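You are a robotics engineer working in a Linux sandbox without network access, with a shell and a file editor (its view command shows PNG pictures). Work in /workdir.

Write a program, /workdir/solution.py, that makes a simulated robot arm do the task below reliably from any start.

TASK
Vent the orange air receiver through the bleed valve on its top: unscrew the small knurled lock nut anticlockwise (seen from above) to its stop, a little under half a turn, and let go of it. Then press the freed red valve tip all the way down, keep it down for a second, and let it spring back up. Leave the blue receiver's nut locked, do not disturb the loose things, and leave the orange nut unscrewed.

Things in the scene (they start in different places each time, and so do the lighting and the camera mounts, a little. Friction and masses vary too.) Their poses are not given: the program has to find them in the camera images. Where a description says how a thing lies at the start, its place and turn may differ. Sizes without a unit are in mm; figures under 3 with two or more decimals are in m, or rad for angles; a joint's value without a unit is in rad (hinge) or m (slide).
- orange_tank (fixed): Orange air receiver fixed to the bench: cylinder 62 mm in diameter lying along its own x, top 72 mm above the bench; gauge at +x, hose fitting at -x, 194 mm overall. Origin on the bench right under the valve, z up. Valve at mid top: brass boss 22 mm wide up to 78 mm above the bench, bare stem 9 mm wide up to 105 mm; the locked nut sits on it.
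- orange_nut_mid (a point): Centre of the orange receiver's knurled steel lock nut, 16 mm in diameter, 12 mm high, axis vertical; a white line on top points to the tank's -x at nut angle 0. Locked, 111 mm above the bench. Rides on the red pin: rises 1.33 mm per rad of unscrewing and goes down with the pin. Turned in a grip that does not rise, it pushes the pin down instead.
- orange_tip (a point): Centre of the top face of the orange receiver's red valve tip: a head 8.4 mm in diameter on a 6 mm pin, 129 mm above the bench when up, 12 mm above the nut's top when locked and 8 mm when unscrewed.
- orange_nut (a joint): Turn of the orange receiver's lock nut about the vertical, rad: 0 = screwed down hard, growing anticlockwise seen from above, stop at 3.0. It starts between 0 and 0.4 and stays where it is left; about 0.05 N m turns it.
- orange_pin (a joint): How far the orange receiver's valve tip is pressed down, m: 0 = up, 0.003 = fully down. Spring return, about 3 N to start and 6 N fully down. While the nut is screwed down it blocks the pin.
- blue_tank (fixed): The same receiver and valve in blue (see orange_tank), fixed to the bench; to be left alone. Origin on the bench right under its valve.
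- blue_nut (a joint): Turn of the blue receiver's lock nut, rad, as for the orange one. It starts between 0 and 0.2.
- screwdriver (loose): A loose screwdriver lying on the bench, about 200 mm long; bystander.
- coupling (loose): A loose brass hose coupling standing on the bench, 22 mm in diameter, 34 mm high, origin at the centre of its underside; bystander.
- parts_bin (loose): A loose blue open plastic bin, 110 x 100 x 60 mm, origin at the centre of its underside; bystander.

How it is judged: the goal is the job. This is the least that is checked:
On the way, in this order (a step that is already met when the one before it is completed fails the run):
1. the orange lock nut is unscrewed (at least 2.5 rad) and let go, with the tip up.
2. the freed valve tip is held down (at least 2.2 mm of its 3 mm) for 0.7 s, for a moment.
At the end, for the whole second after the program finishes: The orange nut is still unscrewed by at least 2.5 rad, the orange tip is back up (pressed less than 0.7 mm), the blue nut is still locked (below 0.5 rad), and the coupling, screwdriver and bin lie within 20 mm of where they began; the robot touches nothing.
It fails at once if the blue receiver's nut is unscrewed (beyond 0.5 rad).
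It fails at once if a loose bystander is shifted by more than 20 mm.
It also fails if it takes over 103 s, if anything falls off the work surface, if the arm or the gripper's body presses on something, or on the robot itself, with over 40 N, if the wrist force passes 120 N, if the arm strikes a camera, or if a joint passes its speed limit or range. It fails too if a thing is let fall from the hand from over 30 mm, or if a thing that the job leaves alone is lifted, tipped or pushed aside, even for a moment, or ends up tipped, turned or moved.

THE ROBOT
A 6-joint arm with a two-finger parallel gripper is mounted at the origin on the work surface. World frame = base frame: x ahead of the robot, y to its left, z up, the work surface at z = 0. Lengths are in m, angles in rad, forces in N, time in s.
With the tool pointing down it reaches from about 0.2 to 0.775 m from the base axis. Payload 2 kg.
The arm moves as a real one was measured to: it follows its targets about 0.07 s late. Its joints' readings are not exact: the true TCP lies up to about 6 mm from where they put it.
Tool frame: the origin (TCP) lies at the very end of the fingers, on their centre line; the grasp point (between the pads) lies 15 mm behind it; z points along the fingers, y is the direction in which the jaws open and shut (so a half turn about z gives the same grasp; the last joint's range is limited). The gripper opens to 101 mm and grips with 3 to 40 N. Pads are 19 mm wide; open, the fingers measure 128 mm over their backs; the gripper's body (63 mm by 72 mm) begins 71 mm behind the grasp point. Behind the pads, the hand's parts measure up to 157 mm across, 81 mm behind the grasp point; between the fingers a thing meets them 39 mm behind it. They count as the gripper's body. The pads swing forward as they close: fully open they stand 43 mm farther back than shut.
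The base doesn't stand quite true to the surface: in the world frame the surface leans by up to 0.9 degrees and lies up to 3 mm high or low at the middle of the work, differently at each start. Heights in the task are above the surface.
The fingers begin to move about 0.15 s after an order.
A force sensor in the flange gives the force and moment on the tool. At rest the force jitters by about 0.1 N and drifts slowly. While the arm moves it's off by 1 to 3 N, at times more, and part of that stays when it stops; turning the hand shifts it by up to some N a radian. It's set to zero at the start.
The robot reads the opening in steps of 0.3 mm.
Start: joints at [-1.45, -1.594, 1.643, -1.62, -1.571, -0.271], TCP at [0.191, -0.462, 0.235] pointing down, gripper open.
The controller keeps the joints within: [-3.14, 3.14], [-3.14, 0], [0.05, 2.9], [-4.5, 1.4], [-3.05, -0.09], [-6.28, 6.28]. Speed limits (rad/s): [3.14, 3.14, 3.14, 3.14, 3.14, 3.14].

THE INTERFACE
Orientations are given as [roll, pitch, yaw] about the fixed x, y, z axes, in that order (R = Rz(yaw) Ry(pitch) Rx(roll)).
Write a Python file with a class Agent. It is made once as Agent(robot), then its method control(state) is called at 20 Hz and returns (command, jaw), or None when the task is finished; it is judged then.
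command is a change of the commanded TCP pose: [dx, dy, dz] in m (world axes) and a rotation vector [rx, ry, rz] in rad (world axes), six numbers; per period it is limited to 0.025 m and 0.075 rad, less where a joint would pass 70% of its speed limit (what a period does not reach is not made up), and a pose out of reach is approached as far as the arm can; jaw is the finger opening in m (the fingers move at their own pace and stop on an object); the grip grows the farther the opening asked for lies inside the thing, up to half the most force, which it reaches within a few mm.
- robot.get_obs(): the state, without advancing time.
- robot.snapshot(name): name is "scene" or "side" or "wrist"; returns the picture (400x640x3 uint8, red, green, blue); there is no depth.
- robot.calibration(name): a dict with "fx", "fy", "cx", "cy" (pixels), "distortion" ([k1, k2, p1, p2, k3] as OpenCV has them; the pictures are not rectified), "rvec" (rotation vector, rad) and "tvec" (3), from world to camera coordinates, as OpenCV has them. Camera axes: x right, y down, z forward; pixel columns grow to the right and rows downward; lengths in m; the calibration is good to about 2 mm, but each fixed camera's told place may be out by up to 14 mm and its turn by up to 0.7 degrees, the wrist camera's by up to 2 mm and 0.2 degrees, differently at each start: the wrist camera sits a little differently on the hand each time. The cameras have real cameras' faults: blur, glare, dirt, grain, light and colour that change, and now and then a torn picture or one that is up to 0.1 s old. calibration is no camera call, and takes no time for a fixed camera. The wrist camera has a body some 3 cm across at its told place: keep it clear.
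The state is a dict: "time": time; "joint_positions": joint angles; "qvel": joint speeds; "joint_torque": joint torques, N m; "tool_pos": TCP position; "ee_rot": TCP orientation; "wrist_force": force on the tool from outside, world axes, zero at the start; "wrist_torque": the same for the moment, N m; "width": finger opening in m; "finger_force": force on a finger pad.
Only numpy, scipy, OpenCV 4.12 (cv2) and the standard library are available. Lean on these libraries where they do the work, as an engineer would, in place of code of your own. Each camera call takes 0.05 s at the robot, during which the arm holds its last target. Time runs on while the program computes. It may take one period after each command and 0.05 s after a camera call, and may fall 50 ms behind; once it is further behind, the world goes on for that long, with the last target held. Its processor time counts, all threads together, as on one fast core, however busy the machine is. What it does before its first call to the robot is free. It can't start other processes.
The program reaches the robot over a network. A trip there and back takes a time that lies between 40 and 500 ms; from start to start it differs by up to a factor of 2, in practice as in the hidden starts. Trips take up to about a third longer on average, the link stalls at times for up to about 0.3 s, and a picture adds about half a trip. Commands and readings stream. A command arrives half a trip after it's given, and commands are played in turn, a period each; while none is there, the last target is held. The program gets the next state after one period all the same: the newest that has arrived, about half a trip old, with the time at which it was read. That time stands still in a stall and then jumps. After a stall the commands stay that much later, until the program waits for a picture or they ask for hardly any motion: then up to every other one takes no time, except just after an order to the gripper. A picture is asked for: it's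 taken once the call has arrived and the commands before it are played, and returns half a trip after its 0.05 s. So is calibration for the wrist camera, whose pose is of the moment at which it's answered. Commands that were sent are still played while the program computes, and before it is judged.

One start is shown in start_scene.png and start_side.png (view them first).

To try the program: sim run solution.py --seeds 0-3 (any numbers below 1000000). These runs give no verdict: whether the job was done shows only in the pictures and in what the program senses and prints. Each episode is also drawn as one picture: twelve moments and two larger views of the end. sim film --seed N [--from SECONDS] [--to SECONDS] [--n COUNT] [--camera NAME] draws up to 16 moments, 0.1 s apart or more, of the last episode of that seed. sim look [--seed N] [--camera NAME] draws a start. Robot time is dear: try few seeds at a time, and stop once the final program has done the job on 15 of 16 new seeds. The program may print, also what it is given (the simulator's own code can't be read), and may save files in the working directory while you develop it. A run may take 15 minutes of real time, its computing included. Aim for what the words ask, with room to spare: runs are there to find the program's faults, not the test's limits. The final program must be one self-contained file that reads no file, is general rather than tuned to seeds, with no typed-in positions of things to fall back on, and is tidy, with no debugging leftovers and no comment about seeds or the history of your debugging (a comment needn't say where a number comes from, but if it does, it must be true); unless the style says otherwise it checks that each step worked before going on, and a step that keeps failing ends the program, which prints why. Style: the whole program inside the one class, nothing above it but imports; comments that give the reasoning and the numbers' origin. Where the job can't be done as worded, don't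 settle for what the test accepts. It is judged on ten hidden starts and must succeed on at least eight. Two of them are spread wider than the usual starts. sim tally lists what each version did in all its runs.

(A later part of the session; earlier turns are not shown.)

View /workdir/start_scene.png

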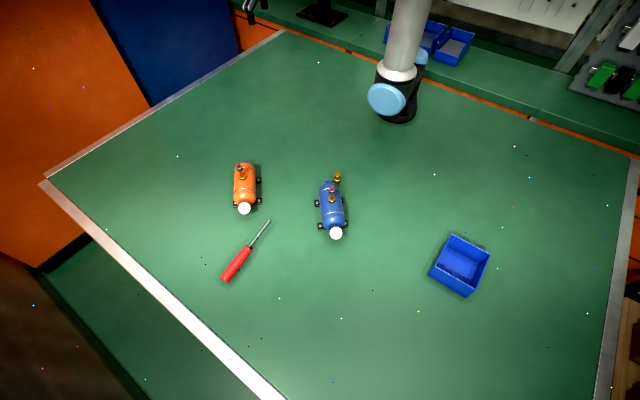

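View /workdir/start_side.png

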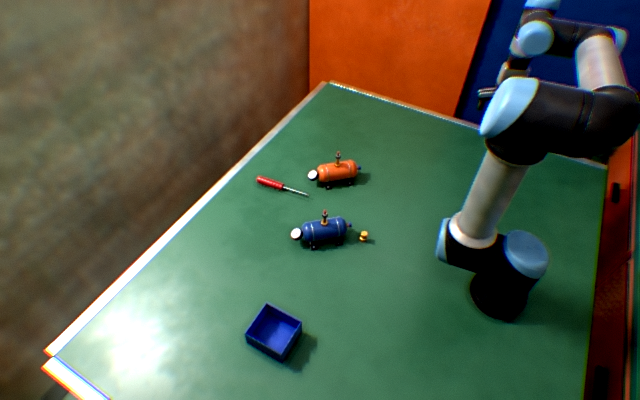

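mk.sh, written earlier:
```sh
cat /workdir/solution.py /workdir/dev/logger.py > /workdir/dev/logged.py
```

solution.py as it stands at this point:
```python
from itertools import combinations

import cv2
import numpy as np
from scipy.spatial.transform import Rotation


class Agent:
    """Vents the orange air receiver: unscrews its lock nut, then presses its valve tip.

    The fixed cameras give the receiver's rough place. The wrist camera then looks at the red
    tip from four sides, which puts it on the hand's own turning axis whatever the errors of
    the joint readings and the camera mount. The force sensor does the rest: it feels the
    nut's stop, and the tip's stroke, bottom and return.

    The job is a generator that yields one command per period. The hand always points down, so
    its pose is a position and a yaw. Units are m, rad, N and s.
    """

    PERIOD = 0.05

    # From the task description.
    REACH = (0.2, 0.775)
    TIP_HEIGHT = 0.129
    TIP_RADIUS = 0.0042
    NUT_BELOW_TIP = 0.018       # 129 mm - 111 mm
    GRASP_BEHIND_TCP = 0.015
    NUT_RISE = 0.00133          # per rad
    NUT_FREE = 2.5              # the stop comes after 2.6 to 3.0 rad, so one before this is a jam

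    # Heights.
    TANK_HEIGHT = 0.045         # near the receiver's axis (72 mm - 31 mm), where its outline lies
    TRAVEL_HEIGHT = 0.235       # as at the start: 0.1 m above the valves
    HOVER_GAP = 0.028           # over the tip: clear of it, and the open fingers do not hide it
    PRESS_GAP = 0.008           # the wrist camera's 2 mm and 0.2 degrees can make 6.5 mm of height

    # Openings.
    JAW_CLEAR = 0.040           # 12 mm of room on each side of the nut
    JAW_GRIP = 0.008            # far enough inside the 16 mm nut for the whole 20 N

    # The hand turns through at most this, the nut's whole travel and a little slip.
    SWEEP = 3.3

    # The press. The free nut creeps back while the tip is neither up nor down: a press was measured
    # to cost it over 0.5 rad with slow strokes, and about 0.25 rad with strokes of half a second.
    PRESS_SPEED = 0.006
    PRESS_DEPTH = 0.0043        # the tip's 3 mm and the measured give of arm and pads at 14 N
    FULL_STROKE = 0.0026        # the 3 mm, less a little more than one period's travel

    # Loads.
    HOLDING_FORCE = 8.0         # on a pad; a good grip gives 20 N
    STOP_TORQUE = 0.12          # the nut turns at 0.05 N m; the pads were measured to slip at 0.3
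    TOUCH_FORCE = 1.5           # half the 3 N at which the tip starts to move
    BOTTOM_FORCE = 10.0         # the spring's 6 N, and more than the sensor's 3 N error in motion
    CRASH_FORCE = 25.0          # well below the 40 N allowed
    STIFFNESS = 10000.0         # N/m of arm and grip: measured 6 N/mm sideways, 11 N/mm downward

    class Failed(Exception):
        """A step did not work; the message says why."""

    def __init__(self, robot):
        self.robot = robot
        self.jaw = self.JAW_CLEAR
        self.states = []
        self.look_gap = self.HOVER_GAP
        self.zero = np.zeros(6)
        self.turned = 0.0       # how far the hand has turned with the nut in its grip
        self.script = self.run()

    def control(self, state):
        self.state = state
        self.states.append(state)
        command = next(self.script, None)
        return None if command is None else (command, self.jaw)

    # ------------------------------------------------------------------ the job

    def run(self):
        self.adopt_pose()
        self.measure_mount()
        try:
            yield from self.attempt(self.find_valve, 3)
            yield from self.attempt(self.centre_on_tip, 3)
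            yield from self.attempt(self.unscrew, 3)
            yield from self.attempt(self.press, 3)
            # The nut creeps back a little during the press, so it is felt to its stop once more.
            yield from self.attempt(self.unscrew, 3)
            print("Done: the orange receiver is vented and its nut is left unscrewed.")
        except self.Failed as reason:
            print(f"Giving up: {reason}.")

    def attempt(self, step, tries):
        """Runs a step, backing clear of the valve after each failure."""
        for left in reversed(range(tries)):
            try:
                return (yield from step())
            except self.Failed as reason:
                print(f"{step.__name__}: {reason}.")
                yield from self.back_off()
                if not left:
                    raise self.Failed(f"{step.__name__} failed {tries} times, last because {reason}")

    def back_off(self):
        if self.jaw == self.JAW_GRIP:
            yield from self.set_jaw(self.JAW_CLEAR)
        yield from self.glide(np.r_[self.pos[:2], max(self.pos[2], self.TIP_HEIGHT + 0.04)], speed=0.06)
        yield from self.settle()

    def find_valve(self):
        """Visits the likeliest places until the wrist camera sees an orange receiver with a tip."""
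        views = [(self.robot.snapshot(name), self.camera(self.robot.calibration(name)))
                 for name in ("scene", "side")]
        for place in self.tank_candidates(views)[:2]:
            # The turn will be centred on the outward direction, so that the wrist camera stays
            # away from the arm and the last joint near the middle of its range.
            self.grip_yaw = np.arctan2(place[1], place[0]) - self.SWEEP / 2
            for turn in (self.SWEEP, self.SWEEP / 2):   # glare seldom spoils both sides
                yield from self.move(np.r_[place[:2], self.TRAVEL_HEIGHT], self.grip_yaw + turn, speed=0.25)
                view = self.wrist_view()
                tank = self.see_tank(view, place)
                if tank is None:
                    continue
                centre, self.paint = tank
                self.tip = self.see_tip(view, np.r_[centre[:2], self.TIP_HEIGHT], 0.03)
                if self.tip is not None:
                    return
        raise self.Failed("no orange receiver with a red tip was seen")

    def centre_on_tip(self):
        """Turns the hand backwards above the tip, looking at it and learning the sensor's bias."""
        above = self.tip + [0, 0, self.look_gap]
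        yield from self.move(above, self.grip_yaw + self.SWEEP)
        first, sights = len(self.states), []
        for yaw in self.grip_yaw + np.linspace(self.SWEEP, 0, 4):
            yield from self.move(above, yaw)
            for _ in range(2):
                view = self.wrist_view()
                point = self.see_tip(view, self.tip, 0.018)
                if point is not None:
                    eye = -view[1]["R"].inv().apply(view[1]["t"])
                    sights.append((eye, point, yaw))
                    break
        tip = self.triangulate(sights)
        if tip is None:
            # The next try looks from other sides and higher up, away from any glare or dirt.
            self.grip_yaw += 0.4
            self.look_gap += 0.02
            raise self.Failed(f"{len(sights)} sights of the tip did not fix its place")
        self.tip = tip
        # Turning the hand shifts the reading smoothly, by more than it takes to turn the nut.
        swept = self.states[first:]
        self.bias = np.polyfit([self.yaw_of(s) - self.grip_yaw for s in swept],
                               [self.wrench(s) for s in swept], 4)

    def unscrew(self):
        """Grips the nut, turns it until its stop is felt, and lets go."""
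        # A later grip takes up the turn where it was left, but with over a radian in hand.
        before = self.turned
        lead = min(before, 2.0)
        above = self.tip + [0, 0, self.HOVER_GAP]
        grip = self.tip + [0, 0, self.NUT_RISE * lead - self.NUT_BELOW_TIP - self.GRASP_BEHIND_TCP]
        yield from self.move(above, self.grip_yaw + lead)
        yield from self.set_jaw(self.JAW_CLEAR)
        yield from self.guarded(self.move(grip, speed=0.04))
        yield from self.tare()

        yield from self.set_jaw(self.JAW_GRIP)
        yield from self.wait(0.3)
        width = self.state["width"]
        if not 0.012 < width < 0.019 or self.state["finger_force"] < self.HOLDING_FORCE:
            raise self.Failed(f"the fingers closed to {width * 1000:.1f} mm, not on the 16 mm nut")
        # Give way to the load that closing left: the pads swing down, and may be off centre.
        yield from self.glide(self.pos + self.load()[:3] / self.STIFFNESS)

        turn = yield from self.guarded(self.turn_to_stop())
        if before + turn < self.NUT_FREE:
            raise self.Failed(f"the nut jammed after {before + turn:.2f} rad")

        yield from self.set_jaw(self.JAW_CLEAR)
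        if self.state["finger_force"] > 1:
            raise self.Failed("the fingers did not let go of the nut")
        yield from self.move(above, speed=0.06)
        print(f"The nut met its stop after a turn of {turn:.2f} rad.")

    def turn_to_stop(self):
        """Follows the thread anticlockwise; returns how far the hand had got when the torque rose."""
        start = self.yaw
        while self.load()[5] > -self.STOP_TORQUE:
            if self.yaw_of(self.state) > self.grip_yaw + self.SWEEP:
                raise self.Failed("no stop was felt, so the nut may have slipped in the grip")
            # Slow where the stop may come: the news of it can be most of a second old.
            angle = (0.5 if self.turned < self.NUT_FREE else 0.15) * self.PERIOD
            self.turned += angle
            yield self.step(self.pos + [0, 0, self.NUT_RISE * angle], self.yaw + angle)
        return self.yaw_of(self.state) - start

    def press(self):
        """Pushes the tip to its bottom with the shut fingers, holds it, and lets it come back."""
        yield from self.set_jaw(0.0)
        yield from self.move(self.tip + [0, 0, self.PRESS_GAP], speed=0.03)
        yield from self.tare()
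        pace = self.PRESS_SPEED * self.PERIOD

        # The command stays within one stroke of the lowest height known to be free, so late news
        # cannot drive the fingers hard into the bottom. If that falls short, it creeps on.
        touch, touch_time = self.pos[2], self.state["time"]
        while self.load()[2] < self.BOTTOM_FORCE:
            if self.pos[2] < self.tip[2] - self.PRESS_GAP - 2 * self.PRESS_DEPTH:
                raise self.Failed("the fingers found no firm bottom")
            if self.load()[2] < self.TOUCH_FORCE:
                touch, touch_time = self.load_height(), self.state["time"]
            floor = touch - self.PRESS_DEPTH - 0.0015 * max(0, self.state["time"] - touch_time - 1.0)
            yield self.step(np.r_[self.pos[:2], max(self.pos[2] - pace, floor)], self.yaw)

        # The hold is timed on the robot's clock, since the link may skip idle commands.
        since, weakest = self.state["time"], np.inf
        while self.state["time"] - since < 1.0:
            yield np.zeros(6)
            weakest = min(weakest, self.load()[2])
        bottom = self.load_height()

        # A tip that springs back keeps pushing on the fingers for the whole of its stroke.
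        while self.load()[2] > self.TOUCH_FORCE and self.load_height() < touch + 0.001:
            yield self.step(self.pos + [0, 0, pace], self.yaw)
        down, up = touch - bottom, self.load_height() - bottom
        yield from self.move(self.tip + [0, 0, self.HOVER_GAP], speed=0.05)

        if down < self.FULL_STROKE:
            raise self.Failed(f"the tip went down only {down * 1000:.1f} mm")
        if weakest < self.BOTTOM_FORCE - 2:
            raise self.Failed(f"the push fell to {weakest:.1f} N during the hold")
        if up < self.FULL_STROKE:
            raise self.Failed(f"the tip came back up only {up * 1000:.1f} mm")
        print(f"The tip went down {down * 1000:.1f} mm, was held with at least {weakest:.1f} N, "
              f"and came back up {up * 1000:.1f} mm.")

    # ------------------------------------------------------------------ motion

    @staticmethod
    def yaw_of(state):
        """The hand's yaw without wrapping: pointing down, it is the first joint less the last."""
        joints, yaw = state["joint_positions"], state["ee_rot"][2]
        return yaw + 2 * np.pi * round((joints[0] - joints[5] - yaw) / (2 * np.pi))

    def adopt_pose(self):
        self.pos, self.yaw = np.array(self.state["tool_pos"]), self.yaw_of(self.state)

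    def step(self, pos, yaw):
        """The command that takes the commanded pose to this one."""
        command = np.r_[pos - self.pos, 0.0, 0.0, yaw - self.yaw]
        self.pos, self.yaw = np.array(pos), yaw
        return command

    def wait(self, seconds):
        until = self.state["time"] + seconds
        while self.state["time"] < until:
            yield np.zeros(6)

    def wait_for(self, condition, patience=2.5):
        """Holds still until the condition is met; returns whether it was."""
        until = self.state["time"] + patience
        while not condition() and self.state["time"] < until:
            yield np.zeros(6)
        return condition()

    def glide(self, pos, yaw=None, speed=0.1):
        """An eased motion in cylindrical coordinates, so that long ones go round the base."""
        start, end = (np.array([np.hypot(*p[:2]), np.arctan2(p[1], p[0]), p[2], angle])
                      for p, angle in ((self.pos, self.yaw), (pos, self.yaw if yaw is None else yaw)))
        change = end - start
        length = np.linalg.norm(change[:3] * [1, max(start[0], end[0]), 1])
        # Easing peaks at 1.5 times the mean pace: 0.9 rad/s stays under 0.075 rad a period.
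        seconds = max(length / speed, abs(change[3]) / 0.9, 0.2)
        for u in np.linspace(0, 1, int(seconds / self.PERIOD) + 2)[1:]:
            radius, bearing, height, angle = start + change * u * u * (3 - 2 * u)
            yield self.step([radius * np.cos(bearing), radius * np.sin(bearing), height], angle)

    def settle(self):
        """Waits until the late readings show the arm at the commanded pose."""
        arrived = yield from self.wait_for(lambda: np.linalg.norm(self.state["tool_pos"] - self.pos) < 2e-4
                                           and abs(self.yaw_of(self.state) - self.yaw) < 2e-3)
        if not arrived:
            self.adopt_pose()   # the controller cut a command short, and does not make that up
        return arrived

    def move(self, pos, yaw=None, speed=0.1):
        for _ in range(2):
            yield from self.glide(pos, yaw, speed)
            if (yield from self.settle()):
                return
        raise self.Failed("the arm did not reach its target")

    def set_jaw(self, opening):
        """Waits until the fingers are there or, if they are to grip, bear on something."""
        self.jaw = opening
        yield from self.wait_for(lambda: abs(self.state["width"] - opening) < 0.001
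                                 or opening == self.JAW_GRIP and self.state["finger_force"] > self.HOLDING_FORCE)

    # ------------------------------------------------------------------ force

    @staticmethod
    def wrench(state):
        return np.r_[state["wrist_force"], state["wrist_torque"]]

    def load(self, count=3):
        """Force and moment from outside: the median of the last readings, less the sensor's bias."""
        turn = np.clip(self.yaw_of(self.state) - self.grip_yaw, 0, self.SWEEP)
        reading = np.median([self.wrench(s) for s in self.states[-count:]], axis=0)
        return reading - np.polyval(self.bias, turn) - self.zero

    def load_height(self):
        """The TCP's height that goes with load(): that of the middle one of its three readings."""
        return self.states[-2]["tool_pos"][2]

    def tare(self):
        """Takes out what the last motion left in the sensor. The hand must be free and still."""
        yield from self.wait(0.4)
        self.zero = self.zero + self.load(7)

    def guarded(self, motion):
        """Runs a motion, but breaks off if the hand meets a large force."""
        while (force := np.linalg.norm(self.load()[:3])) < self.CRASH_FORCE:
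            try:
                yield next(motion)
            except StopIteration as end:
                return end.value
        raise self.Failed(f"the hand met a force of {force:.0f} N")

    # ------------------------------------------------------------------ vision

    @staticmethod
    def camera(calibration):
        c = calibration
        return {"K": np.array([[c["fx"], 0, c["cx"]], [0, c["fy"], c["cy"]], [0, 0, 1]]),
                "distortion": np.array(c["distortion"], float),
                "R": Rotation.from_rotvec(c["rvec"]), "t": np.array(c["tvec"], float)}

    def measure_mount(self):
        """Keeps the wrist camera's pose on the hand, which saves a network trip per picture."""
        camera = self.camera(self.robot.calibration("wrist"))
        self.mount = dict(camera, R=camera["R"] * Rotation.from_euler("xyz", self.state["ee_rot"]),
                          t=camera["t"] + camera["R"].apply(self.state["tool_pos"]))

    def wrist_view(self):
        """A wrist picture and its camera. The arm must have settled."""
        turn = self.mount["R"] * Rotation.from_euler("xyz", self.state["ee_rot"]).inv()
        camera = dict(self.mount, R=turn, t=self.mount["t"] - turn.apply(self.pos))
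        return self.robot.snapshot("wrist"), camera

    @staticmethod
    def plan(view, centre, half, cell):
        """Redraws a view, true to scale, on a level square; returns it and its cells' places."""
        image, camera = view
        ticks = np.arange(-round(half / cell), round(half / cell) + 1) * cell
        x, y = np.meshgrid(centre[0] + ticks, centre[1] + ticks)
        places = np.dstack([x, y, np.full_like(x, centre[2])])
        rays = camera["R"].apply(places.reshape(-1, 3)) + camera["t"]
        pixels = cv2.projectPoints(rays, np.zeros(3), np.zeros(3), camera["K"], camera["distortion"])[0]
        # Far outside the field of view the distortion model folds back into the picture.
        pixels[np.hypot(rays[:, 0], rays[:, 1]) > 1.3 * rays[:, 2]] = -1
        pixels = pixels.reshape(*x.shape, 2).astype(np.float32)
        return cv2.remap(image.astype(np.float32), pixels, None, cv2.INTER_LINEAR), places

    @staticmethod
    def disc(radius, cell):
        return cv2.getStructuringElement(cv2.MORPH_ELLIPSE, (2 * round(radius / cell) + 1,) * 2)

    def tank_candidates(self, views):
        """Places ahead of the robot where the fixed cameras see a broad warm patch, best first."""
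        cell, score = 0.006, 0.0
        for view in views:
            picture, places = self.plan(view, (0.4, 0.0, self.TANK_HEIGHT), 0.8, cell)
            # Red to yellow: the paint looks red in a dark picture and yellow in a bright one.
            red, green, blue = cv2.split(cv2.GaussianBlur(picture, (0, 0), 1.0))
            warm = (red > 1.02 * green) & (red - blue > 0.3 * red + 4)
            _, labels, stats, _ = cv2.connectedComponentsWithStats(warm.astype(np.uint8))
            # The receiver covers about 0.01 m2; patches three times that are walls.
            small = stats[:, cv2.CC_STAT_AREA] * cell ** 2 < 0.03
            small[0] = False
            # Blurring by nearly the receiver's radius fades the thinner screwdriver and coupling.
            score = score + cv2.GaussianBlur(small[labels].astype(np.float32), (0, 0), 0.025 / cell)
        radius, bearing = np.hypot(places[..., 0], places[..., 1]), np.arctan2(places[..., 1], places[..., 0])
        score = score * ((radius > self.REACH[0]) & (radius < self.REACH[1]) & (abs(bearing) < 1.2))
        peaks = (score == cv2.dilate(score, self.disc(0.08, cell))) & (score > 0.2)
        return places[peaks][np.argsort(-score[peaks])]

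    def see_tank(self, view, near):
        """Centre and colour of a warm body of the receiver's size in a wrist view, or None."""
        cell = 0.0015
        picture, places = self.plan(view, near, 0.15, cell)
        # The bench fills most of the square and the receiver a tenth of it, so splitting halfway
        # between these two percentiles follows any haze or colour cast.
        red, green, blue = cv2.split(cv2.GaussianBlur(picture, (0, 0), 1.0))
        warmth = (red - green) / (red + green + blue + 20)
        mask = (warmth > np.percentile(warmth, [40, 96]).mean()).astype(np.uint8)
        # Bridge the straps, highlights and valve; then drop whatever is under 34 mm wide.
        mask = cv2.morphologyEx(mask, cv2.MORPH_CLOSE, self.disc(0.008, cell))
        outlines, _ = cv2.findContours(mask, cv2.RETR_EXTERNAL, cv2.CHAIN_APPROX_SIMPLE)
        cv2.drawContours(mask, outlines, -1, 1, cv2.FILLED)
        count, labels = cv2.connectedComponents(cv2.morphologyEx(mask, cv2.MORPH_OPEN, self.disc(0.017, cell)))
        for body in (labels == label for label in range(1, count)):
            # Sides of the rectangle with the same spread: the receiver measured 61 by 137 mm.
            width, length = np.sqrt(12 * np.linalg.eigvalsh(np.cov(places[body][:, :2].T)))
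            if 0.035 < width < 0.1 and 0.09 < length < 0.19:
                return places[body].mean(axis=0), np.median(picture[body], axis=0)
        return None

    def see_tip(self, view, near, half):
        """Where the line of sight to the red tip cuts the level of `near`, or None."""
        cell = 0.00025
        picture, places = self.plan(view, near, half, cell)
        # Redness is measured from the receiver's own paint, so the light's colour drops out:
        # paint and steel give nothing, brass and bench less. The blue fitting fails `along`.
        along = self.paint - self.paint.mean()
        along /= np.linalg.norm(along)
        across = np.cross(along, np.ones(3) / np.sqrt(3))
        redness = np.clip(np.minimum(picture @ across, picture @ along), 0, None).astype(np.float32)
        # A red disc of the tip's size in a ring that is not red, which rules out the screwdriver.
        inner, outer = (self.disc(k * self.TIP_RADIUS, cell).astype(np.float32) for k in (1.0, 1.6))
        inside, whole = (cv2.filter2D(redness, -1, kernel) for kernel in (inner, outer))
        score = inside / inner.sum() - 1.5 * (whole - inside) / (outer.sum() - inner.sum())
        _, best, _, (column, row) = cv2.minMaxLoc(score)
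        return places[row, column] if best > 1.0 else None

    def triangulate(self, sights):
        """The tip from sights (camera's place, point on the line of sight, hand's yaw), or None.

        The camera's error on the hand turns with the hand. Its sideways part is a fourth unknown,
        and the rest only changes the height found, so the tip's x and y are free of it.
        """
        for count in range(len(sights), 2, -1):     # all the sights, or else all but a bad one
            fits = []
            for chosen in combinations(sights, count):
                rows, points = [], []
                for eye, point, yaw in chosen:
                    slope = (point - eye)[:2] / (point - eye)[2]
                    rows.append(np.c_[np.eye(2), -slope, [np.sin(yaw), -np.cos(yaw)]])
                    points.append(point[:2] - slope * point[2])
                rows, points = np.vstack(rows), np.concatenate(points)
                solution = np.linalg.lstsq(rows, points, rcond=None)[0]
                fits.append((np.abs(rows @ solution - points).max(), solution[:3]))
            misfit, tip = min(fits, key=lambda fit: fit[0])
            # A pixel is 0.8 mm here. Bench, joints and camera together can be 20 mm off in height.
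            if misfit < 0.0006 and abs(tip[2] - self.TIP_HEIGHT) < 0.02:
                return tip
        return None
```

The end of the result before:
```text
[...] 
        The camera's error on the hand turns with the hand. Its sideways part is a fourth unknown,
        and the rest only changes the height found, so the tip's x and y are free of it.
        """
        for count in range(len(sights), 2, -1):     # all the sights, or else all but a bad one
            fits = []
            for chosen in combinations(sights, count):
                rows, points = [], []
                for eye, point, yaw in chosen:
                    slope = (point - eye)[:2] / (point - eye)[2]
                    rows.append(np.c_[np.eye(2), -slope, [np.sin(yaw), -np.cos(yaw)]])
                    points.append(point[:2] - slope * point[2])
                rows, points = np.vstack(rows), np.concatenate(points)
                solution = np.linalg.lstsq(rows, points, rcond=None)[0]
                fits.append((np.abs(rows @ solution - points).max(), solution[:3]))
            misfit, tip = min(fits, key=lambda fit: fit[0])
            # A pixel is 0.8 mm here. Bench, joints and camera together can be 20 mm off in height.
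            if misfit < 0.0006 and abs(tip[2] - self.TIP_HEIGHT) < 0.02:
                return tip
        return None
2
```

```bash
cd /workdir; python3 - <<'EOF'
s=open('solution.py').read()
s=s.replace('''        count, labels = cv2.connectedComponents(cv2.morphologyEx(mask, cv2.MORPH_OPEN, self.disc(0.017, cell)))
''','''        mask = cv2.morphologyEx(mask, cv2.MORPH_OPEN, self.disc(0.017, cell))
        count, labels = cv2.connectedComponents(mask)
''')
s=s.replace('''            if 0.035 < width < 0.1 and 0.09 < length < 0.19:
                return places[body].mean(axis=0), np.median(picture[body], axis=0)
''','''            # The split always picks something, so the colour itself must be orange too: the paint's
            # red measured 1.7 times its green or more, and the blue receiver's is below its blue.
            paint = np.median(picture[body], axis=0)
            if 0.035 < width < 0.1 and 0.09 < length < 0.19 and paint[0] > 1.2 * paint[1:].max() + 2:
                return places[body].mean(axis=0), paint
''')
s=s.replace("Centre and colour of a warm body","Centre and colour of an orange body")
s=s.replace("so the light's colour drops out:","so that it follows the light:")
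s=s.replace('''        self.jaw = opening
        yield from self.wait_for(lambda: abs(self.state["width"] - opening) < 0.001
                                 or opening == self.JAW_GRIP and self.state["finger_force"] > self.HOLDING_FORCE)
''','''        self.jaw, gripping = opening, opening == self.JAW_GRIP
        yield from self.wait_for(lambda: abs(self.state["width"] - opening) < 0.001
                                 or (gripping and self.state["finger_force"] > self.HOLDING_FORCE))
''')
s=s.replace('''which puts it on the hand's own turning axis whatever the errors of
    the joint readings and the camera mount. The force sensor does the rest: it feels the
    nut's stop, and the tip's stroke, bottom and return.''','''which finds it relative to the hand's own turning axis, whatever the
    errors of the joint readings and the camera mount. The force sensor does the rest: it feels
    the nut's stop, and the tip's stroke, bottom and return.''')
s=s.replace("If that falls short, it creeps on.","If that falls short, it inches on.")
s=s.replace("the spring's 6 N, and more than the sensor's 3 N error in motion","above the spring's 6 N plus the sensor's 3 N of error in motion")
open('solution.py','w').write(s)
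EOF
python3 dev/stress.py
python3 - <<'EOF'
import sys,pickle,glob,cv2,numpy as np
sys.path.insert(0,'/workdir')
from solution import Agent,Rotation
for f in sorted(glob.glob('/workdir/data/r_*.pkl')):
    sh,log,v=pickle.load(open(f,'rb')); a=Agent.__new__(Agent); a.__dict__.update(v)
    s=[s for s in sh if s['n']=='wrist'][0]; o=s['o']; R=a.mount['R']*Rotation.from_euler('xyz',o['ee_rot']).inv()
    view=(s['im'],dict(a.mount,R=R,t=a.mount['t']-R.apply(o['tool_pos'])))
    res=[]; print(a.paint, a.paint[0]/a.paint[1])
    for dx in np.arange(-.3,.31,.1):
        for dy in np.arange(-.3,.31,.1):
            t=a.see_tank(view,np.r_[a.tip[:2]+[dx,dy],.045])
            if t is not None:
                a.paint=t[1]; p=a.see_tip(view,np.r_[t[0][:2],.129],.03)
                if p is not None: res.append(int(np.linalg.norm((p-a.tip)[:2])*1e3))
    print(f,res)
EOF
sim run solution.py --seeds 100-103
```

```text
none       cand   8 n4 xy 0.09 z +0.0 | cand  20 n4 xy 0.06 z -0.3 | cand  17 n4 xy 0.03 z +0.0
dark.3     cand  14 n4 xy 0.05 z +0.0 | cand  20 n4 xy 0.25 z -0.3 | cand  17 n4 xy 0.05 z -0.2
bright1.7  cand  12 n4 xy 0.16 z -0.6 | cand  22 n4 xy 0.07 z +0.0 | cand  19 n4 xy 0.19 z -0.3
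haze.35    cand   8 n4 xy 0.13 z -0.1 | cand  20 n4 xy 0.10 z +0.1 | cand  17 n4 xy 0.09 z -0.1
haze.55    cand   3 NOTANK | cand  14 n4 xy 0.03 z +0.1 | cand  23 n4 xy 0.04 z -0.0
blur1.5    cand   8 n4 xy 0.14 z -0.3 | cand  20 n4 xy 0.06 z -0.2 | cand  19 n4 xy 0.19 z -0.9
blur2.5    cand   8 n4 xy 0.20 z -0.9 | cand  20 n4 xy 0.16 z -0.2 | cand  19 n4 xy 0.19 z -1.4
noise12    cand   8 n4 xy 0.14 z -0.2 | cand  20 n4 xy 0.32 z +0.4 | cand  19 n4 xy 0.21 z -0.6
warm       cand  12 n4 xy 0.09 z -0.1 | cand  20 n4 xy 0.18 z -0.6 | cand  22 n4 xy 0.06 z -0.4
cold       cand   9 n4 xy 0.11 z -0.1 | cand  14 n4 xy 0.37 z +0.0 | cand  19 n4 xy 0.11 z -0.1
green      cand   4 n4 xy 0.11 z -0.2 | cand  14 n3 xy 0.45 z -0.3 | cand  19 n4 xy 0.12 z -0.5
pink       cand   8 NOFIT4 | cand  20 NOFIT3 | cand  17 NOFIT4
[148.8457   82.62891  50.91162] 1.8013757
/workdir/data/r_21568.pkl [0, 0, 0, 1, 0, 0, 0, 1, 1]
[190.04688  98.90039  65.06836] 1.9215988
/workdir/data/r_24757.pkl [3, 3, 3, 3, 3, 3, 3, 3, 3]
[220.56885 114.75293  68.26172] 1.9221195
/workdir/data/r_34549.pkl [0, 0, 0, 0, 0, 0, 0, 0, 0]
seed 100: ran (45.76 s, 0.07 s of it while the program computed)
  peaks (forces smoothed over 0.04 s; joint_speed as a share of its limit): {'wrist_N': 18.7, 'joint_speed': 0.42}
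  printed:
    The nut met its stop after a turn of 2.64 rad.
    The tip went down 3.4 mm, was held with at least 14.8 N, and came back up 3.5 mm.
    The nut met its stop after a turn of 0.27 rad.
    Done: the orange receiver is vented and its nut is left unscrewed.
seed 101: ran (54.37 s, 0.05 s of it while the program computed)
  peaks (forces smoothed over 0.04 s; joint_speed as a share of its limit): {'wrist_N': 19.18, 'joint_speed': 0.42}
  printed:
    unscrew: the nut jammed after 1.00 rad.
    The nut met its stop after a turn of 1.70 rad.
    The tip went down 3.4 mm, was held with at least 14.5 N, and came back up 3.5 mm.
    The nut met its stop after a turn of 0.28 rad.
    Done: the orange receiver is vented and its nut is left unscrewed.
seed 102: ran (45.53 s)
  peaks (forces smoothed over 0.04 s; joint_speed as a share of its limit): {'wrist_N': 18.86, 'joint_speed': 0.42}
  printed:
    The nut met its stop after a turn of 2.98 rad.
    The tip went down 3.5 mm, was held with at least 14.8 N, and came back up 3.6 mm.
    The nut met its stop after a turn of 0.27 rad.
    Done: the orange receiver is vented and its nut is left unscrewed.
seed 103: ran (43.63 s, 0.05 s of it while the program computed)
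  peaks (forces smoothed over 0.04 s; joint_speed as a share of its limit): {'wrist_N': 12.52, 'joint_speed': 0.42}
  printed:
    The nut met its stop after a turn of 3.02 rad.
    The tip went down 3.5 mm, was held with at least 12.1 N, and came back up 3.4 mm.
    The nut met its stop after a turn of 0.28 rad.
    Done: the orange receiver is vented and its nut is left unscrewed.
seed 100 drawn, picture: /workdir/pics/film_23_100.png
seed 101 drawn, picture: /workdir/pics/film_23_101.png
seed 102 drawn, picture: /workdir/pics/film_23_102.png
seed 103 drawn, picture: /workdir/pics/film_23_103.png
4 run
```

```bash
cd /workdir; sh dev/mk.sh; sim run dev/logged.py --seeds 101; python3 - <<'EOF'
import pickle,glob,os,numpy as np
np.set_printoptions(precision=3,suppress=True,linewidth=220)
f=max(glob.glob('data/r_*.pkl'),key=os.path.getmtime)
sh,log,v=pickle.load(open(f,'rb'))
i=[k for k in range(1,len(log)) if log[k-1]['jaw']==.008 and log[k]['jaw']!=.008][0]
for l in log[i-45:i+16]: print('%.3f cmd %.3f meas %.3f qv %.2f Tz %.3f'%(l['time'],l['yaw']-v['grip_yaw'],l['myaw']-v['grip_yaw'],l['qvel'][5],l['wrist_torque'][2]),l['load'],l['finger_force'].__round__(1))
EOF
```

```text
seed 101: ran (54.73 s, 0.05 s of it while the program computed)
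  peaks (forces smoothed over 0.04 s; joint_speed as a share of its limit): {'wrist_N': 19.18, 'joint_speed': 0.42}
  printed:
    unscrew: the nut jammed after 1.00 rad.
    The nut met its stop after a turn of 1.70 rad.
    The tip went down 3.4 mm, was held with at least 14.5 N, and came back up 3.5 mm.
    The nut met its stop after a turn of 0.28 rad.
    Done: the orange receiver is vented and its nut is left unscrewed.
    log 74461
seed 101 drawn, picture: /workdir/pics/film_24_101.png
1 run
17.992 cmd 0.100 meas 0.000 qv -0.00 Tz 0.097 [-0.554  0.402  2.54   0.106  0.162 -0.004] 20.5
18.042 cmd 0.125 meas 0.000 qv -0.00 Tz 0.087 [-0.501  0.38   2.522  0.095  0.146 -0.004] 20.4
18.092 cmd 0.150 meas 0.000 qv -0.00 Tz 0.099 [-0.094  0.173  1.982  0.067  0.074 -0.004] 20.3
18.142 cmd 0.175 meas 0.000 qv 0.00 Tz 0.095 [ 0.358 -0.008  0.853 -0.042 -0.121 -0.006] 20.2
18.192 cmd 0.200 meas 0.000 qv -0.05 Tz 0.102 [ 0.905 -0.537 -0.235 -0.136 -0.298 -0.002] 20.1
18.233 cmd 0.225 meas 0.009 qv -0.33 Tz 0.031 [ 1.03  -0.559 -0.969 -0.175 -0.392 -0.006] 20.0
18.283 cmd 0.250 meas 0.029 qv -0.46 Tz 0.013 [ 1.086 -0.209 -1.229 -0.208 -0.447 -0.072] 20.0
18.333 cmd 0.275 meas 0.053 qv -0.49 Tz 0.002 [ 0.973 -0.029 -1.256 -0.21  -0.448 -0.09 ] 20.0
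18.392 cmd 0.300 meas 0.082 qv -0.50 Tz 0.031 [ 0.775 -0.085 -1.136 -0.207 -0.451 -0.091] 20.0
18.433 cmd 0.325 meas 0.103 qv -0.50 Tz 0.010 [ 0.828 -0.207 -1.155 -0.191 -0.48  -0.095] 20.0
18.492 cmd 0.350 meas 0.132 qv -0.50 Tz 0.033 [ 0.924 -0.499 -1.697 -0.175 -0.497 -0.074] 20.0
18.533 cmd 0.375 meas 0.153 qv -0.50 Tz 0.028 [ 0.995 -0.524 -1.813 -0.175 -0.493 -0.077] 20.0
18.575 cmd 0.400 meas 0.174 qv -0.50 Tz 0.034 [ 1.282 -1.118 -1.828 -0.194 -0.501 -0.071] 20.0
18.642 cmd 0.425 meas 0.207 qv -0.50 Tz 0.007 [ 0.913 -1.144 -1.849 -0.194 -0.499 -0.075] 20.0
18.692 cmd 0.450 meas 0.232 qv -0.50 Tz 0.005 [ 0.825 -1.198 -1.675 -0.194 -0.528 -0.095] 20.0
18.725 cmd 0.475 meas 0.249 qv -0.50 Tz 0.035 [ 0.89  -1.095 -1.372 -0.216 -0.527 -0.094] 20.0
18.792 cmd 0.500 meas 0.282 qv -0.50 Tz 0.028 [ 1.076 -1.121 -1.386 -0.216 -0.524 -0.072] 20.0
18.833 cmd 0.525 meas 0.303 qv -0.50 Tz 0.007 [ 1.16  -1.099 -1.743 -0.216 -0.533 -0.07 ] 20.0
18.892 cmd 0.550 meas 0.332 qv -0.50 Tz -0.002 [ 0.922 -0.675 -1.991 -0.209 -0.548 -0.089] 20.0
18.933 cmd 0.575 meas 0.353 qv -0.50 Tz -0.001 [ 1.009 -0.665 -2.449 -0.188 -0.576 -0.095] 20.0
18.992 cmd 0.600 meas 0.382 qv -0.50 Tz 0.016 [ 1.435 -0.647 -2.455 -0.188 -0.581 -0.092] 20.0
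19.025 cmd 0.625 meas 0.399 qv -0.50 Tz -0.011 [ 1.507 -0.729 -2.406 -0.193 -0.58  -0.09 ] 20.0
19.092 cmd 0.650 meas 0.432 qv -0.50 Tz -0.026 [ 1.431 -0.696 -2.41  -0.193 -0.579 -0.096] 20.0
19.142 cmd 0.675 meas 0.457 qv -0.50 Tz -0.022 [ 0.931 -1.067 -2.671 -0.161 -0.611 -0.104] 20.0
19.183 cmd 0.700 meas 0.478 qv -0.50 Tz -0.026 [ 0.786 -1.039 -2.671 -0.162 -0.609 -0.105] 20.0
19.242 cmd 0.725 meas 0.507 qv -0.50 Tz -0.027 [ 0.917 -0.443 -2.397 -0.194 -0.612 -0.101] 20.0
19.275 cmd 0.750 meas 0.524 qv -0.50 Tz -0.074 [ 0.739 -0.416 -2.283 -0.211 -0.611 -0.099] 20.0
19.342 cmd 0.775 meas 0.557 qv -0.50 Tz -0.037 [ 1.476 -0.49  -2.28  -0.212 -0.632 -0.104] 20.0
19.392 cmd 0.800 meas 0.582 qv -0.50 Tz -0.027 [ 1.406 -0.545 -2.277 -0.213 -0.63  -0.1  ] 20.0
19.433 cmd 0.825 meas 0.603 qv -0.50 Tz -0.029 [ 1.501 -0.527 -2.624 -0.203 -0.628 -0.088] 20.0
19.492 cmd 0.850 meas 0.632 qv -0.50 Tz -0.029 [ 1.347 -0.854 -2.62  -0.188 -0.65  -0.083] 20.0
19.542 cmd 0.875 meas 0.657 qv -0.50 Tz -0.052 [ 1.447 -0.795 -2.615 -0.189 -0.651 -0.079] 20.0
19.583 cmd 0.900 meas 0.678 qv -0.50 Tz -0.055 [ 1.36  -0.434 -2.802 -0.166 -0.664 -0.099] 20.0
19.642 cmd 0.925 meas 0.707 qv -0.50 Tz -0.076 [ 1.125 -0.132 -2.812 -0.173 -0.667 -0.096] 20.0
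19.683 cmd 0.950 meas 0.728 qv -0.50 Tz -0.081 [ 0.784  0.191 -2.807 -0.174 -0.672 -0.113] 20.0
19.725 cmd 0.975 meas 0.749 qv -0.50 Tz -0.069 [ 0.734  0.25  -2.826 -0.184 -0.671 -0.109] 20.0
19.792 cmd 1.000 meas 0.782 qv -0.50 Tz -0.072 [ 1.028 -0.104 -2.506 -0.193 -0.685 -0.099] 20.0
19.842 cmd 1.025 meas 0.807 qv -0.50 Tz -0.068 [ 1.404 -0.139 -2.686 -0.187 -0.683 -0.09 ] 20.0
19.883 cmd 1.050 meas 0.828 qv -0.50 Tz -0.082 [ 1.496 -0.073 -2.681 -0.187 -0.689 -0.089] 20.0
19.933 cmd 1.075 meas 0.853 qv -0.50 Tz -0.058 [ 1.605  0.008 -2.673 -0.188 -0.687 -0.081] 20.0
19.992 cmd 1.100 meas 0.882 qv -0.50 Tz -0.078 [ 1.59  -0.279 -2.826 -0.185 -0.701 -0.084] 20.0
20.033 cmd 1.125 meas 0.903 qv -0.50 Tz -0.077 [ 1.988 -0.285 -2.714 -0.186 -0.703 -0.079] 20.0
20.083 cmd 1.150 meas 0.928 qv -0.50 Tz -0.101 [ 1.785 -0.33  -2.813 -0.177 -0.704 -0.074] 20.0
20.142 cmd 1.175 meas 0.957 qv -0.50 Tz -0.108 [ 1.84  -0.092 -2.699 -0.178 -0.722 -0.091] 20.0
20.192 cmd 1.200 meas 0.982 qv -0.50 Tz -0.160 [ 1.643  0.094 -2.124 -0.175 -0.731 -0.093] 20.0
20.233 cmd 1.200 meas 1.003 qv -0.50 Tz -0.153 [ 0.721  0.543 -1.927 -0.185 -0.748 -0.133] 20.0
20.292 cmd 1.200 meas 1.032 qv -0.50 Tz -0.140 [ 0.838  0.285 -2.11  -0.178 -0.756 -0.126] 20.0
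20.333 cmd 1.200 meas 1.053 qv -0.50 Tz -0.141 [ 0.906  0.568 -2.181 -0.171 -0.754 -0.11 ] 20.0
20.392 cmd 1.200 meas 1.082 qv -0.50 Tz -0.148 [ 1.018  0.65  -2.357 -0.166 -0.752 -0.103] 20.0
20.433 cmd 1.200 meas 1.103 qv -0.50 Tz -0.136 [ 1.097  0.734 -2.819 -0.161 -0.761 -0.099] 20.0
20.483 cmd 1.200 meas 1.128 qv -0.50 Tz -0.111 [ 1.593  0.836 -2.813 -0.169 -0.759 -0.088] 20.0
20.525 cmd 1.200 meas 1.149 qv -0.50 Tz -0.144 [ 1.741  1.06  -3.106 -0.166 -0.762 -0.083] 20.0
20.583 cmd 1.200 meas 1.178 qv -0.49 Tz -0.157 [ 1.844  1.251 -3.1   -0.169 -0.76  -0.085] 20.0
20.642 cmd 1.200 meas 1.196 qv -0.13 Tz -0.173 [ 1.485  1.326 -3.025 -0.17  -0.765 -0.094] 20.0
20.683 cmd 1.200 meas 1.199 qv -0.04 Tz -0.175 [ 1.245  0.161 -2.097 -0.178 -0.791 -0.11 ] 20.0
20.733 cmd 1.200 meas 1.200 qv -0.01 Tz -0.158 [ 1.205  0.166 -2.096 -0.179 -0.79  -0.11 ] 0.8
20.783 cmd 1.200 meas 1.200 qv -0.00 Tz -0.127 [ 0.658  0.509 -2.096 -0.003 -0.502 -0.094] 0.0
20.842 cmd 1.200 meas 1.200 qv 0.00 Tz -0.134 [-0.865  0.551 -0.229  0.015 -0.036 -0.07 ] 0.0
20.883 cmd 1.200 meas 1.200 qv -0.00 Tz -0.128 [-1.196  0.51  -0.148  0.012 -0.036 -0.065] 0.0
20.942 cmd 1.200 meas 1.200 qv -0.00 Tz -0.142 [-1.013  0.349 -0.085  0.012 -0.048 -0.07 ] 0.0
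20.992 cmd 1.200 meas 1.200 qv -0.00 Tz -0.136 [-1.012  0.349 -0.085 -0.005 -0.048 -0.072] 0.0
```

```bash
cd /workdir; python3 - <<'EOF'
import pickle,glob,numpy as np,itertools,sys
sys.path.insert(0,'.')
for f in sorted(glob.glob('data/r_*.pkl')):
    sh,log,v=pickle.load(open(f,'rb'))
    idx=[list(g) for k,g in itertools.groupby(range(len(log)),lambda i:log[i]['jaw']==.008) if k]
    for g in idx:
        G=[log[i] for i in range(g[0],g[-1]+12) if log[i]['finger_force']>8]
        y=np.array([l['myaw'] for l in G]); y-=y[0]; T=-np.array([l['load'][5] for l in G])
        rise=[]
        for i in range(len(y)):
            m=(y[:i]>max(.03,y[i]-.5))&(y[:i]<y[i]-.1); rise.append(T[i]-(np.median(T[:i][m]) if m.any() else .1))
        rise=np.array(rise); free=y<y.max()-.12
        print(f,'turn %.2f running %.3f  max free rise %.3f  rise at end %.3f'%(y.max(),np.median(T[free&(y>.03)]),rise[free].max(),rise[~free].max()))
s=open('solution.py').read()
a=s.index('    def turn_to_stop'); b=s.index('    def press(self)')
s=s[:a]+'''    def turn_to_stop(self):
        """Follows the thread anticlockwise; returns how far the hand had got when the torque rose."""
        start, felt = self.yaw, []
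        while (turn := self.yaw_of(self.state) - start) < self.grip_yaw + self.SWEEP - start:
            # The sensor's bias is not quite the same both ways round, so the stop is told by a rise
            # over the torque of a moment ago. The rise itself takes less than 0.1 rad.
            torque = -self.load()[5]
            recent = [t for at, t in felt if max(0.03, turn - 0.5) < at < turn - 0.1]
            if torque > (np.median(recent) if recent else self.RUNNING_TORQUE) + self.STOP_RISE:
                return turn
            felt.append((turn, torque))
            # Slow where the stop may come: the news of it can be most of a second old.
            angle = (0.5 if self.turned < self.NUT_FREE else 0.15) * self.PERIOD
            self.turned += angle
            yield self.step(self.pos + [0, 0, self.NUT_RISE * angle], self.yaw + angle)
        raise self.Failed("no stop was felt, so the nut may have slipped in the grip")

'''+s[b:]
s=s.replace('''    STOP_TORQUE = 0.12          # the nut turns at 0.05 N m; the pads were measured to slip at 0.3
''','''    RUNNING_TORQUE = 0.1        # N m; the nut's 0.05 was measured to read as 0.03 to 0.09
    STOP_RISE = 0.1             # N m; measured: up to 0.05 of ripple, about 0.25 at the stop
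''')
open('solution.py','w').write(s)
EOF
```

```text
data/r_21568.pkl turn 3.03 running 0.037  max free rise 0.031  rise at end 0.232
data/r_21568.pkl turn 0.32 running 0.041  max free rise 0.003  rise at end 0.265
data/r_24757.pkl turn 2.76 running 0.044  max free rise 0.025  rise at end 0.279
data/r_24757.pkl turn 0.32 running 0.030  max free rise 0.004  rise at end 0.315
data/r_34549.pkl turn 2.73 running 0.024  max free rise 0.021  rise at end 0.266
data/r_34549.pkl turn 0.30 running 0.058  max free rise 0.008  rise at end 0.263
data/r_74461.pkl turn 1.20 running 0.092  max free rise 0.037  rise at end 0.015
data/r_74461.pkl turn 1.77 running 0.021  max free rise 0.045  rise at end 0.300
data/r_74461.pkl turn 0.34 running 0.040  max free rise 0.015  rise at end 0.323
```

```bash
cd /workdir; python3 - <<'EOF'
s=open('solution.py').read()
s=s.replace("read as 0.03 to 0.09","read as 0.02 to 0.09").replace("up to 0.05 of ripple, about 0.25 at the stop","up to 0.05 of ripple, 0.23 or more at the stop")
s=s.replace('''        while (turn := self.yaw_of(self.state) - start) < self.grip_yaw + self.SWEEP - start:
''','''        while self.yaw_of(self.state) < self.grip_yaw + self.SWEEP:
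''').replace('''            torque = -self.load()[5]
''','''            turn, torque = self.yaw_of(self.state) - start, -self.load()[5]
''')
open('solution.py','w').write(s)
EOF
md5sum solution.py; sim run solution.py --seeds 200-207 | grep -v drawn
```

```text
5909aef7471e0a94092f545d90be020f  solution.py
seed 200: ran (45.46 s, 0.07 s of it while the program computed)
  peaks (forces smoothed over 0.04 s; joint_speed as a share of its limit): {'wrist_N': 14.1, 'joint_speed': 0.42}
  printed:
    The nut met its stop after a turn of 2.92 rad.
    The tip went down 3.3 mm, was held with at least 12.8 N, and came back up 3.5 mm.
    The nut met its stop after a turn of 0.27 rad.
    Done: the orange receiver is vented and its nut is left unscrewed.
seed 201: ran (46.08 s, 0.05 s of it while the program computed)
  peaks (forces smoothed over 0.04 s; joint_speed as a share of its limit): {'wrist_N': 14.94, 'joint_speed': 0.42}
  printed:
    The nut met its stop after a turn of 3.01 rad.
    The tip went down 3.4 mm, was held with at least 10.5 N, and came back up 3.3 mm.
    The nut met its stop after a turn of 0.33 rad.
    Done: the orange receiver is vented and its nut is left unscrewed.
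seed 202: ran (44.11 s, 0.08 s of it while the program computed)
  peaks (forces smoothed over 0.04 s; joint_speed as a share of its limit): {'wrist_N': 10.07, 'joint_speed': 0.42}
  printed:
    The nut met its stop after a turn of 2.76 rad.
    The tip went down 3.5 mm, was held with at least 9.8 N, and came back up 3.3 mm.
    The nut met its stop after a turn of 0.27 rad.
    Done: the orange receiver is vented and its nut is left unscrewed.
seed 203: ran (43.68 s)
  peaks (forces smoothed over 0.04 s; joint_speed as a share of its limit): {'wrist_N': 15.55, 'joint_speed': 0.42}
  printed:
    The nut met its stop after a turn of 2.96 rad.
    The tip went down 3.5 mm, was held with at least 14.3 N, and came back up 3.4 mm.
    The nut met its stop after a turn of 0.27 rad.
    Done: the orange receiver is vented and its nut is left unscrewed.
seed 204: ran (47.09 s, 0.05 s of it while the program computed)
  peaks (forces smoothed over 0.04 s; joint_speed as a share of its limit): {'wrist_N': 11.01, 'joint_speed': 0.42}
  printed:
    The nut met its stop after a turn of 2.81 rad.
    The tip went down 3.4 mm, was held with at least 10.6 N, and came back up 3.4 mm.
    The nut met its stop after a turn of 0.28 rad.
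    Done: the orange receiver is vented and its nut is left unscrewed.
seed 205: ran (45.18 s, 0.06 s of it while the program computed)
  peaks (forces smoothed over 0.04 s; joint_speed as a share of its limit): {'wrist_N': 11.51, 'joint_speed': 0.42}
  printed:
    The nut met its stop after a turn of 2.89 rad.
    The tip went down 3.3 mm, was held with at least 10.3 N, and came back up 3.3 mm.
    The nut met its stop after a turn of 0.28 rad.
    Done: the orange receiver is vented and its nut is left unscrewed.
seed 206: ran (55.45 s, 0.09 s of it while the program computed)
  peaks (forces smoothed over 0.04 s; joint_speed as a share of its limit): {'wrist_N': 12.94, 'joint_speed': 0.42}
  printed:
    The nut met its stop after a turn of 2.80 rad.
    press: the tip came back up only 2.5 mm.
    The tip went down 3.4 mm, was held with at least 11.4 N, and came back up 3.3 mm.
    The nut met its stop after a turn of 0.52 rad.
    Done: the orange receiver is vented and its nut is left unscrewed.
seed 207: ran (47.24 s, 0.06 s of it while the program computed)
  peaks (forces smoothed over 0.04 s; joint_speed as a share of its limit): {'wrist_N': 20.66, 'joint_speed': 0.42}
  printed:
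    The nut met its stop after a turn of 3.01 rad.
    The tip went down 3.4 mm, was held with at least 17.6 N, and came back up 3.5 mm.
    The nut met its stop after a turn of 0.28 rad.
    Done: the orange receiver is vented and its nut is left unscrewed.
8 run
```

```bash
cd /workdir; sh dev/mk.sh; sim run dev/logged.py --seeds 206 | grep -v drawn; python3 - <<'EOF'
import pickle,glob,os,numpy as np
np.set_printoptions(precision=2,suppress=True,linewidth=220)
f=max(glob.glob('data/r_*.pkl'),key=os.path.getmtime)
sh,log,v=pickle.load(open(f,'rb'))
i=[k for k,l in enumerate(log) if l['jaw']==0 and l['load'][2]>8][0]
for l in log[i-40:i+4]+log[i+24:i+56]: print('%.3f cmd %.2f meas %.2f Fz %.2f'%(l['time'],(l['pos'][2]-v['tip'][2])*1e3,(l['tool_pos'][2]-v['tip'][2])*1e3,l['wrist_force'][2]),l['load'][:3],round(l['finger_force'],2))
EOF
```

```text
seed 206: ran (55.78 s, 0.09 s of it while the program computed)
  peaks (forces smoothed over 0.04 s; joint_speed as a share of its limit): {'wrist_N': 12.94, 'joint_speed': 0.42}
  printed:
    The nut met its stop after a turn of 2.80 rad.
    press: the tip came back up only 2.5 mm.
    The tip went down 3.4 mm, was held with at least 11.4 N, and came back up 3.3 mm.
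    The nut met its stop after a turn of 0.52 rad.
    Done: the orange receiver is vented and its nut is left unscrewed.
    log 84480
1 run
29.625 cmd 8.00 meas 8.20 Fz 1.43 [-0.49  0.42  1.67] 0.0
29.675 cmd 8.00 meas 7.97 Fz 1.49 [-0.49  0.21  1.73] 0.0
29.708 cmd 8.00 meas 7.95 Fz 1.63 [-0.48  0.1   1.73] 0.0
29.758 cmd 8.00 meas 7.98 Fz 1.76 [-0.46  0.17  1.87] 0.0
29.825 cmd 8.00 meas 7.98 Fz 1.81 [-0.48  0.17  2.  ] 0.0
29.875 cmd 8.00 meas 7.99 Fz 1.72 [-0.42  0.17  2.  ] 0.0
29.925 cmd 8.00 meas 8.00 Fz 1.84 [-0.42  0.23  2.05] 0.0
29.975 cmd 8.00 meas 7.99 Fz 2.03 [-0.24  0.23  2.08] 0.0
30.025 cmd 8.00 meas 8.02 Fz 1.78 [-0.24  0.23  2.08] 0.0
30.075 cmd 7.70 meas 7.99 Fz 1.63 [ 0.  0. -0.] 0.0
30.117 cmd 7.40 meas 7.99 Fz 1.70 [ 0.   -0.03 -0.08] 0.0
30.167 cmd 7.10 meas 8.00 Fz 1.82 [-0.07 -0.06 -0.08] 0.0
30.225 cmd 6.80 meas 7.98 Fz 1.80 [-0.07 -0.06  0.03] 0.0
30.275 cmd 6.50 meas 7.97 Fz 1.85 [-0.07  0.01  0.05] 0.0
30.325 cmd 6.20 meas 8.00 Fz 1.84 [-0.03  0.04  0.06] 0.0
30.375 cmd 5.90 meas 8.01 Fz 1.72 [-0.03  0.04  0.06] 0.0
30.425 cmd 5.60 meas 8.00 Fz 1.82 [ 0.03 -0.08  0.04] 0.0
30.475 cmd 5.30 meas 7.89 Fz 1.76 [-0.08 -0.08 -0.01] 0.0
30.525 cmd 5.00 meas 7.62 Fz 1.59 [ 0.03  0.2  -0.01] 0.0
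30.575 cmd 4.70 meas 7.32 Fz 1.55 [ 0.15  0.2  -0.18] 0.0
30.625 cmd 4.40 meas 7.01 Fz 1.29 [ 0.15  0.04 -0.23] 0.0
30.675 cmd 4.10 meas 6.71 Fz 1.14 [ 0.21 -0.03 -0.48] 0.0
30.725 cmd 3.80 meas 6.42 Fz 0.97 [ 0.06 -0.19 -0.64] 0.0
30.775 cmd 3.50 meas 6.11 Fz 0.94 [-0.07 -0.19 -0.81] 0.0
30.825 cmd 3.20 meas 5.80 Fz 0.75 [-0.11 -0.17 -0.84] 0.0
30.875 cmd 2.90 meas 5.51 Fz 1.05 [-0.35 -0.08 -0.84] 0.0
30.925 cmd 2.60 meas 5.22 Fz 1.07 [-0.35 -0.08 -0.73] 0.0
30.975 cmd 2.30 meas 4.99 Fz 3.73 [-0.46 -0.08 -0.71] 1.33
31.017 cmd 2.00 meas 4.82 Fz 3.93 [-0.98 -0.13  1.96] 1.43
31.067 cmd 1.70 meas 4.56 Fz 4.12 [-1.08 -0.15  2.15] 1.55
31.125 cmd 1.40 meas 4.25 Fz 4.86 [-1.25 -0.22  2.35] 1.7
31.158 cmd 1.10 meas 4.04 Fz 4.69 [-1.28 -0.29  2.91] 1.81
31.225 cmd 0.92 meas 3.68 Fz 4.87 [-1.65 -0.37  3.09] 1.99
31.275 cmd 0.92 meas 3.41 Fz 4.96 [-1.85 -0.37  3.09] 2.11
31.325 cmd 0.92 meas 3.11 Fz 5.42 [-1.85 -0.52  3.18] 2.25
31.375 cmd 0.92 meas 2.85 Fz 5.74 [-1.93 -0.34  3.64] 2.4
31.425 cmd 0.92 meas 2.58 Fz 5.91 [-2.48 -0.41  3.97] 2.52
31.475 cmd 0.92 meas 2.29 Fz 6.32 [-2.77 -0.41  4.13] 2.67
31.525 cmd 0.92 meas 2.00 Fz 6.62 [-2.84 -0.51  4.55] 2.81
31.575 cmd 0.92 meas 1.85 Fz 10.99 [-2.91 -0.58  4.85] 5.12
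31.617 cmd 0.92 meas 1.82 Fz 12.60 [-4.18 -0.98  9.21] 5.98
31.667 cmd 0.92 meas 1.80 Fz 13.13 [-4.81 -1.14 10.82] 6.21
31.725 cmd 0.92 meas 1.81 Fz 12.91 [-5.2  -1.31 11.13] 6.04
31.775 cmd 0.92 meas 1.82 Fz 12.89 [-5.2  -1.37 11.13] 5.99
32.825 cmd 2.12 meas 1.81 Fz 12.92 [-5.07 -1.39 11.06] 5.96
32.875 cmd 2.42 meas 1.80 Fz 12.77 [-5.06 -1.4  11.06] 5.97
32.925 cmd 2.72 meas 1.83 Fz 12.81 [-5.06 -1.4  11.03] 5.97
32.975 cmd 3.02 meas 1.81 Fz 12.87 [-5.15 -1.4  11.03] 5.96
33.025 cmd 3.32 meas 1.83 Fz 12.55 [-5.16 -1.47 11.03] 5.96
33.075 cmd 3.62 meas 1.87 Fz 10.30 [-5.15 -1.47 10.78] 4.74
33.125 cmd 3.92 meas 1.98 Fz 6.82 [-4.23 -1.26  8.52] 3.13
33.175 cmd 4.22 meas 2.09 Fz 5.82 [-3.29 -1.05  5.05] 2.73
33.217 cmd 4.52 meas 2.26 Fz 5.77 [-2.65 -0.77  4.04] 2.63
33.275 cmd 4.82 meas 2.59 Fz 5.30 [-2.55 -0.77  3.99] 2.46
33.325 cmd 5.12 meas 2.86 Fz 5.21 [-2.52 -0.64  3.52] 2.35
33.375 cmd 5.42 meas 3.14 Fz 4.74 [-2.41 -0.65  3.44] 2.2
33.425 cmd 5.72 meas 3.41 Fz 4.20 [-2.32 -0.62  2.96] 2.06
33.475 cmd 6.02 meas 3.71 Fz 3.64 [-1.99 -0.37  2.42] 1.94
33.525 cmd 6.32 meas 3.98 Fz 3.32 [-1.75 -0.32  1.87] 1.79
33.575 cmd 6.62 meas 4.27 Fz 2.85 [-1.57 -0.11  1.54] 1.65
33.625 cmd 7.35 meas 4.53 Fz 2.61 [-1.23 -0.06  1.08] 1.53
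33.675 cmd 9.32 meas 4.82 Fz 2.06 [-0.82  0.03  0.83] 1.37
33.725 cmd 12.16 meas 5.09 Fz 0.61 [-0.74  0.12  0.28] 0.48
33.767 cmd 15.53 meas 5.25 Fz -0.12 [-0.28  0.29 -1.17] 0.0
33.825 cmd 19.08 meas 5.52 Fz -0.06 [ 0.74  0.35 -1.83] 0.0
33.867 cmd 22.46 meas 5.75 Fz -0.01 [ 0.76  0.35 -1.83] 0.0
33.925 cmd 25.30 meas 6.10 Fz -0.14 [ 0.87  0.02 -1.83] 0.0
33.975 cmd 27.27 meas 6.41 Fz -0.04 [ 0.87  0.02 -1.82] 0.0
34.025 cmd 28.00 meas 6.88 Fz -0.81 [ 0.89  0.11 -1.92] 0.0
34.075 cmd 28.00 meas 7.97 Fz -0.70 [ 0.68  0.16 -2.48] 0.0
34.125 cmd 28.00 meas 10.10 Fz 0.02 [ 0.61  0.16 -2.48] 0.0
34.175 cmd 28.00 meas 13.05 Fz 0.40 [ 0.43  0.16 -1.76] 0.0
34.225 cmd 28.00 meas 16.46 Fz -0.47 [ 0.43 -0.21 -1.76] 0.0
34.275 cmd 28.00 meas 19.97 Fz -0.43 [-0.19 -0.46 -2.2 ] 0.0
34.325 cmd 28.00 meas 23.20 Fz -0.04 [-0.23 -0.46 -2.2 ] 0.0
34.375 cmd 28.00 meas 25.82 Fz -0.45 [-0.23 -0.46 -2.2 ] 0.0
```

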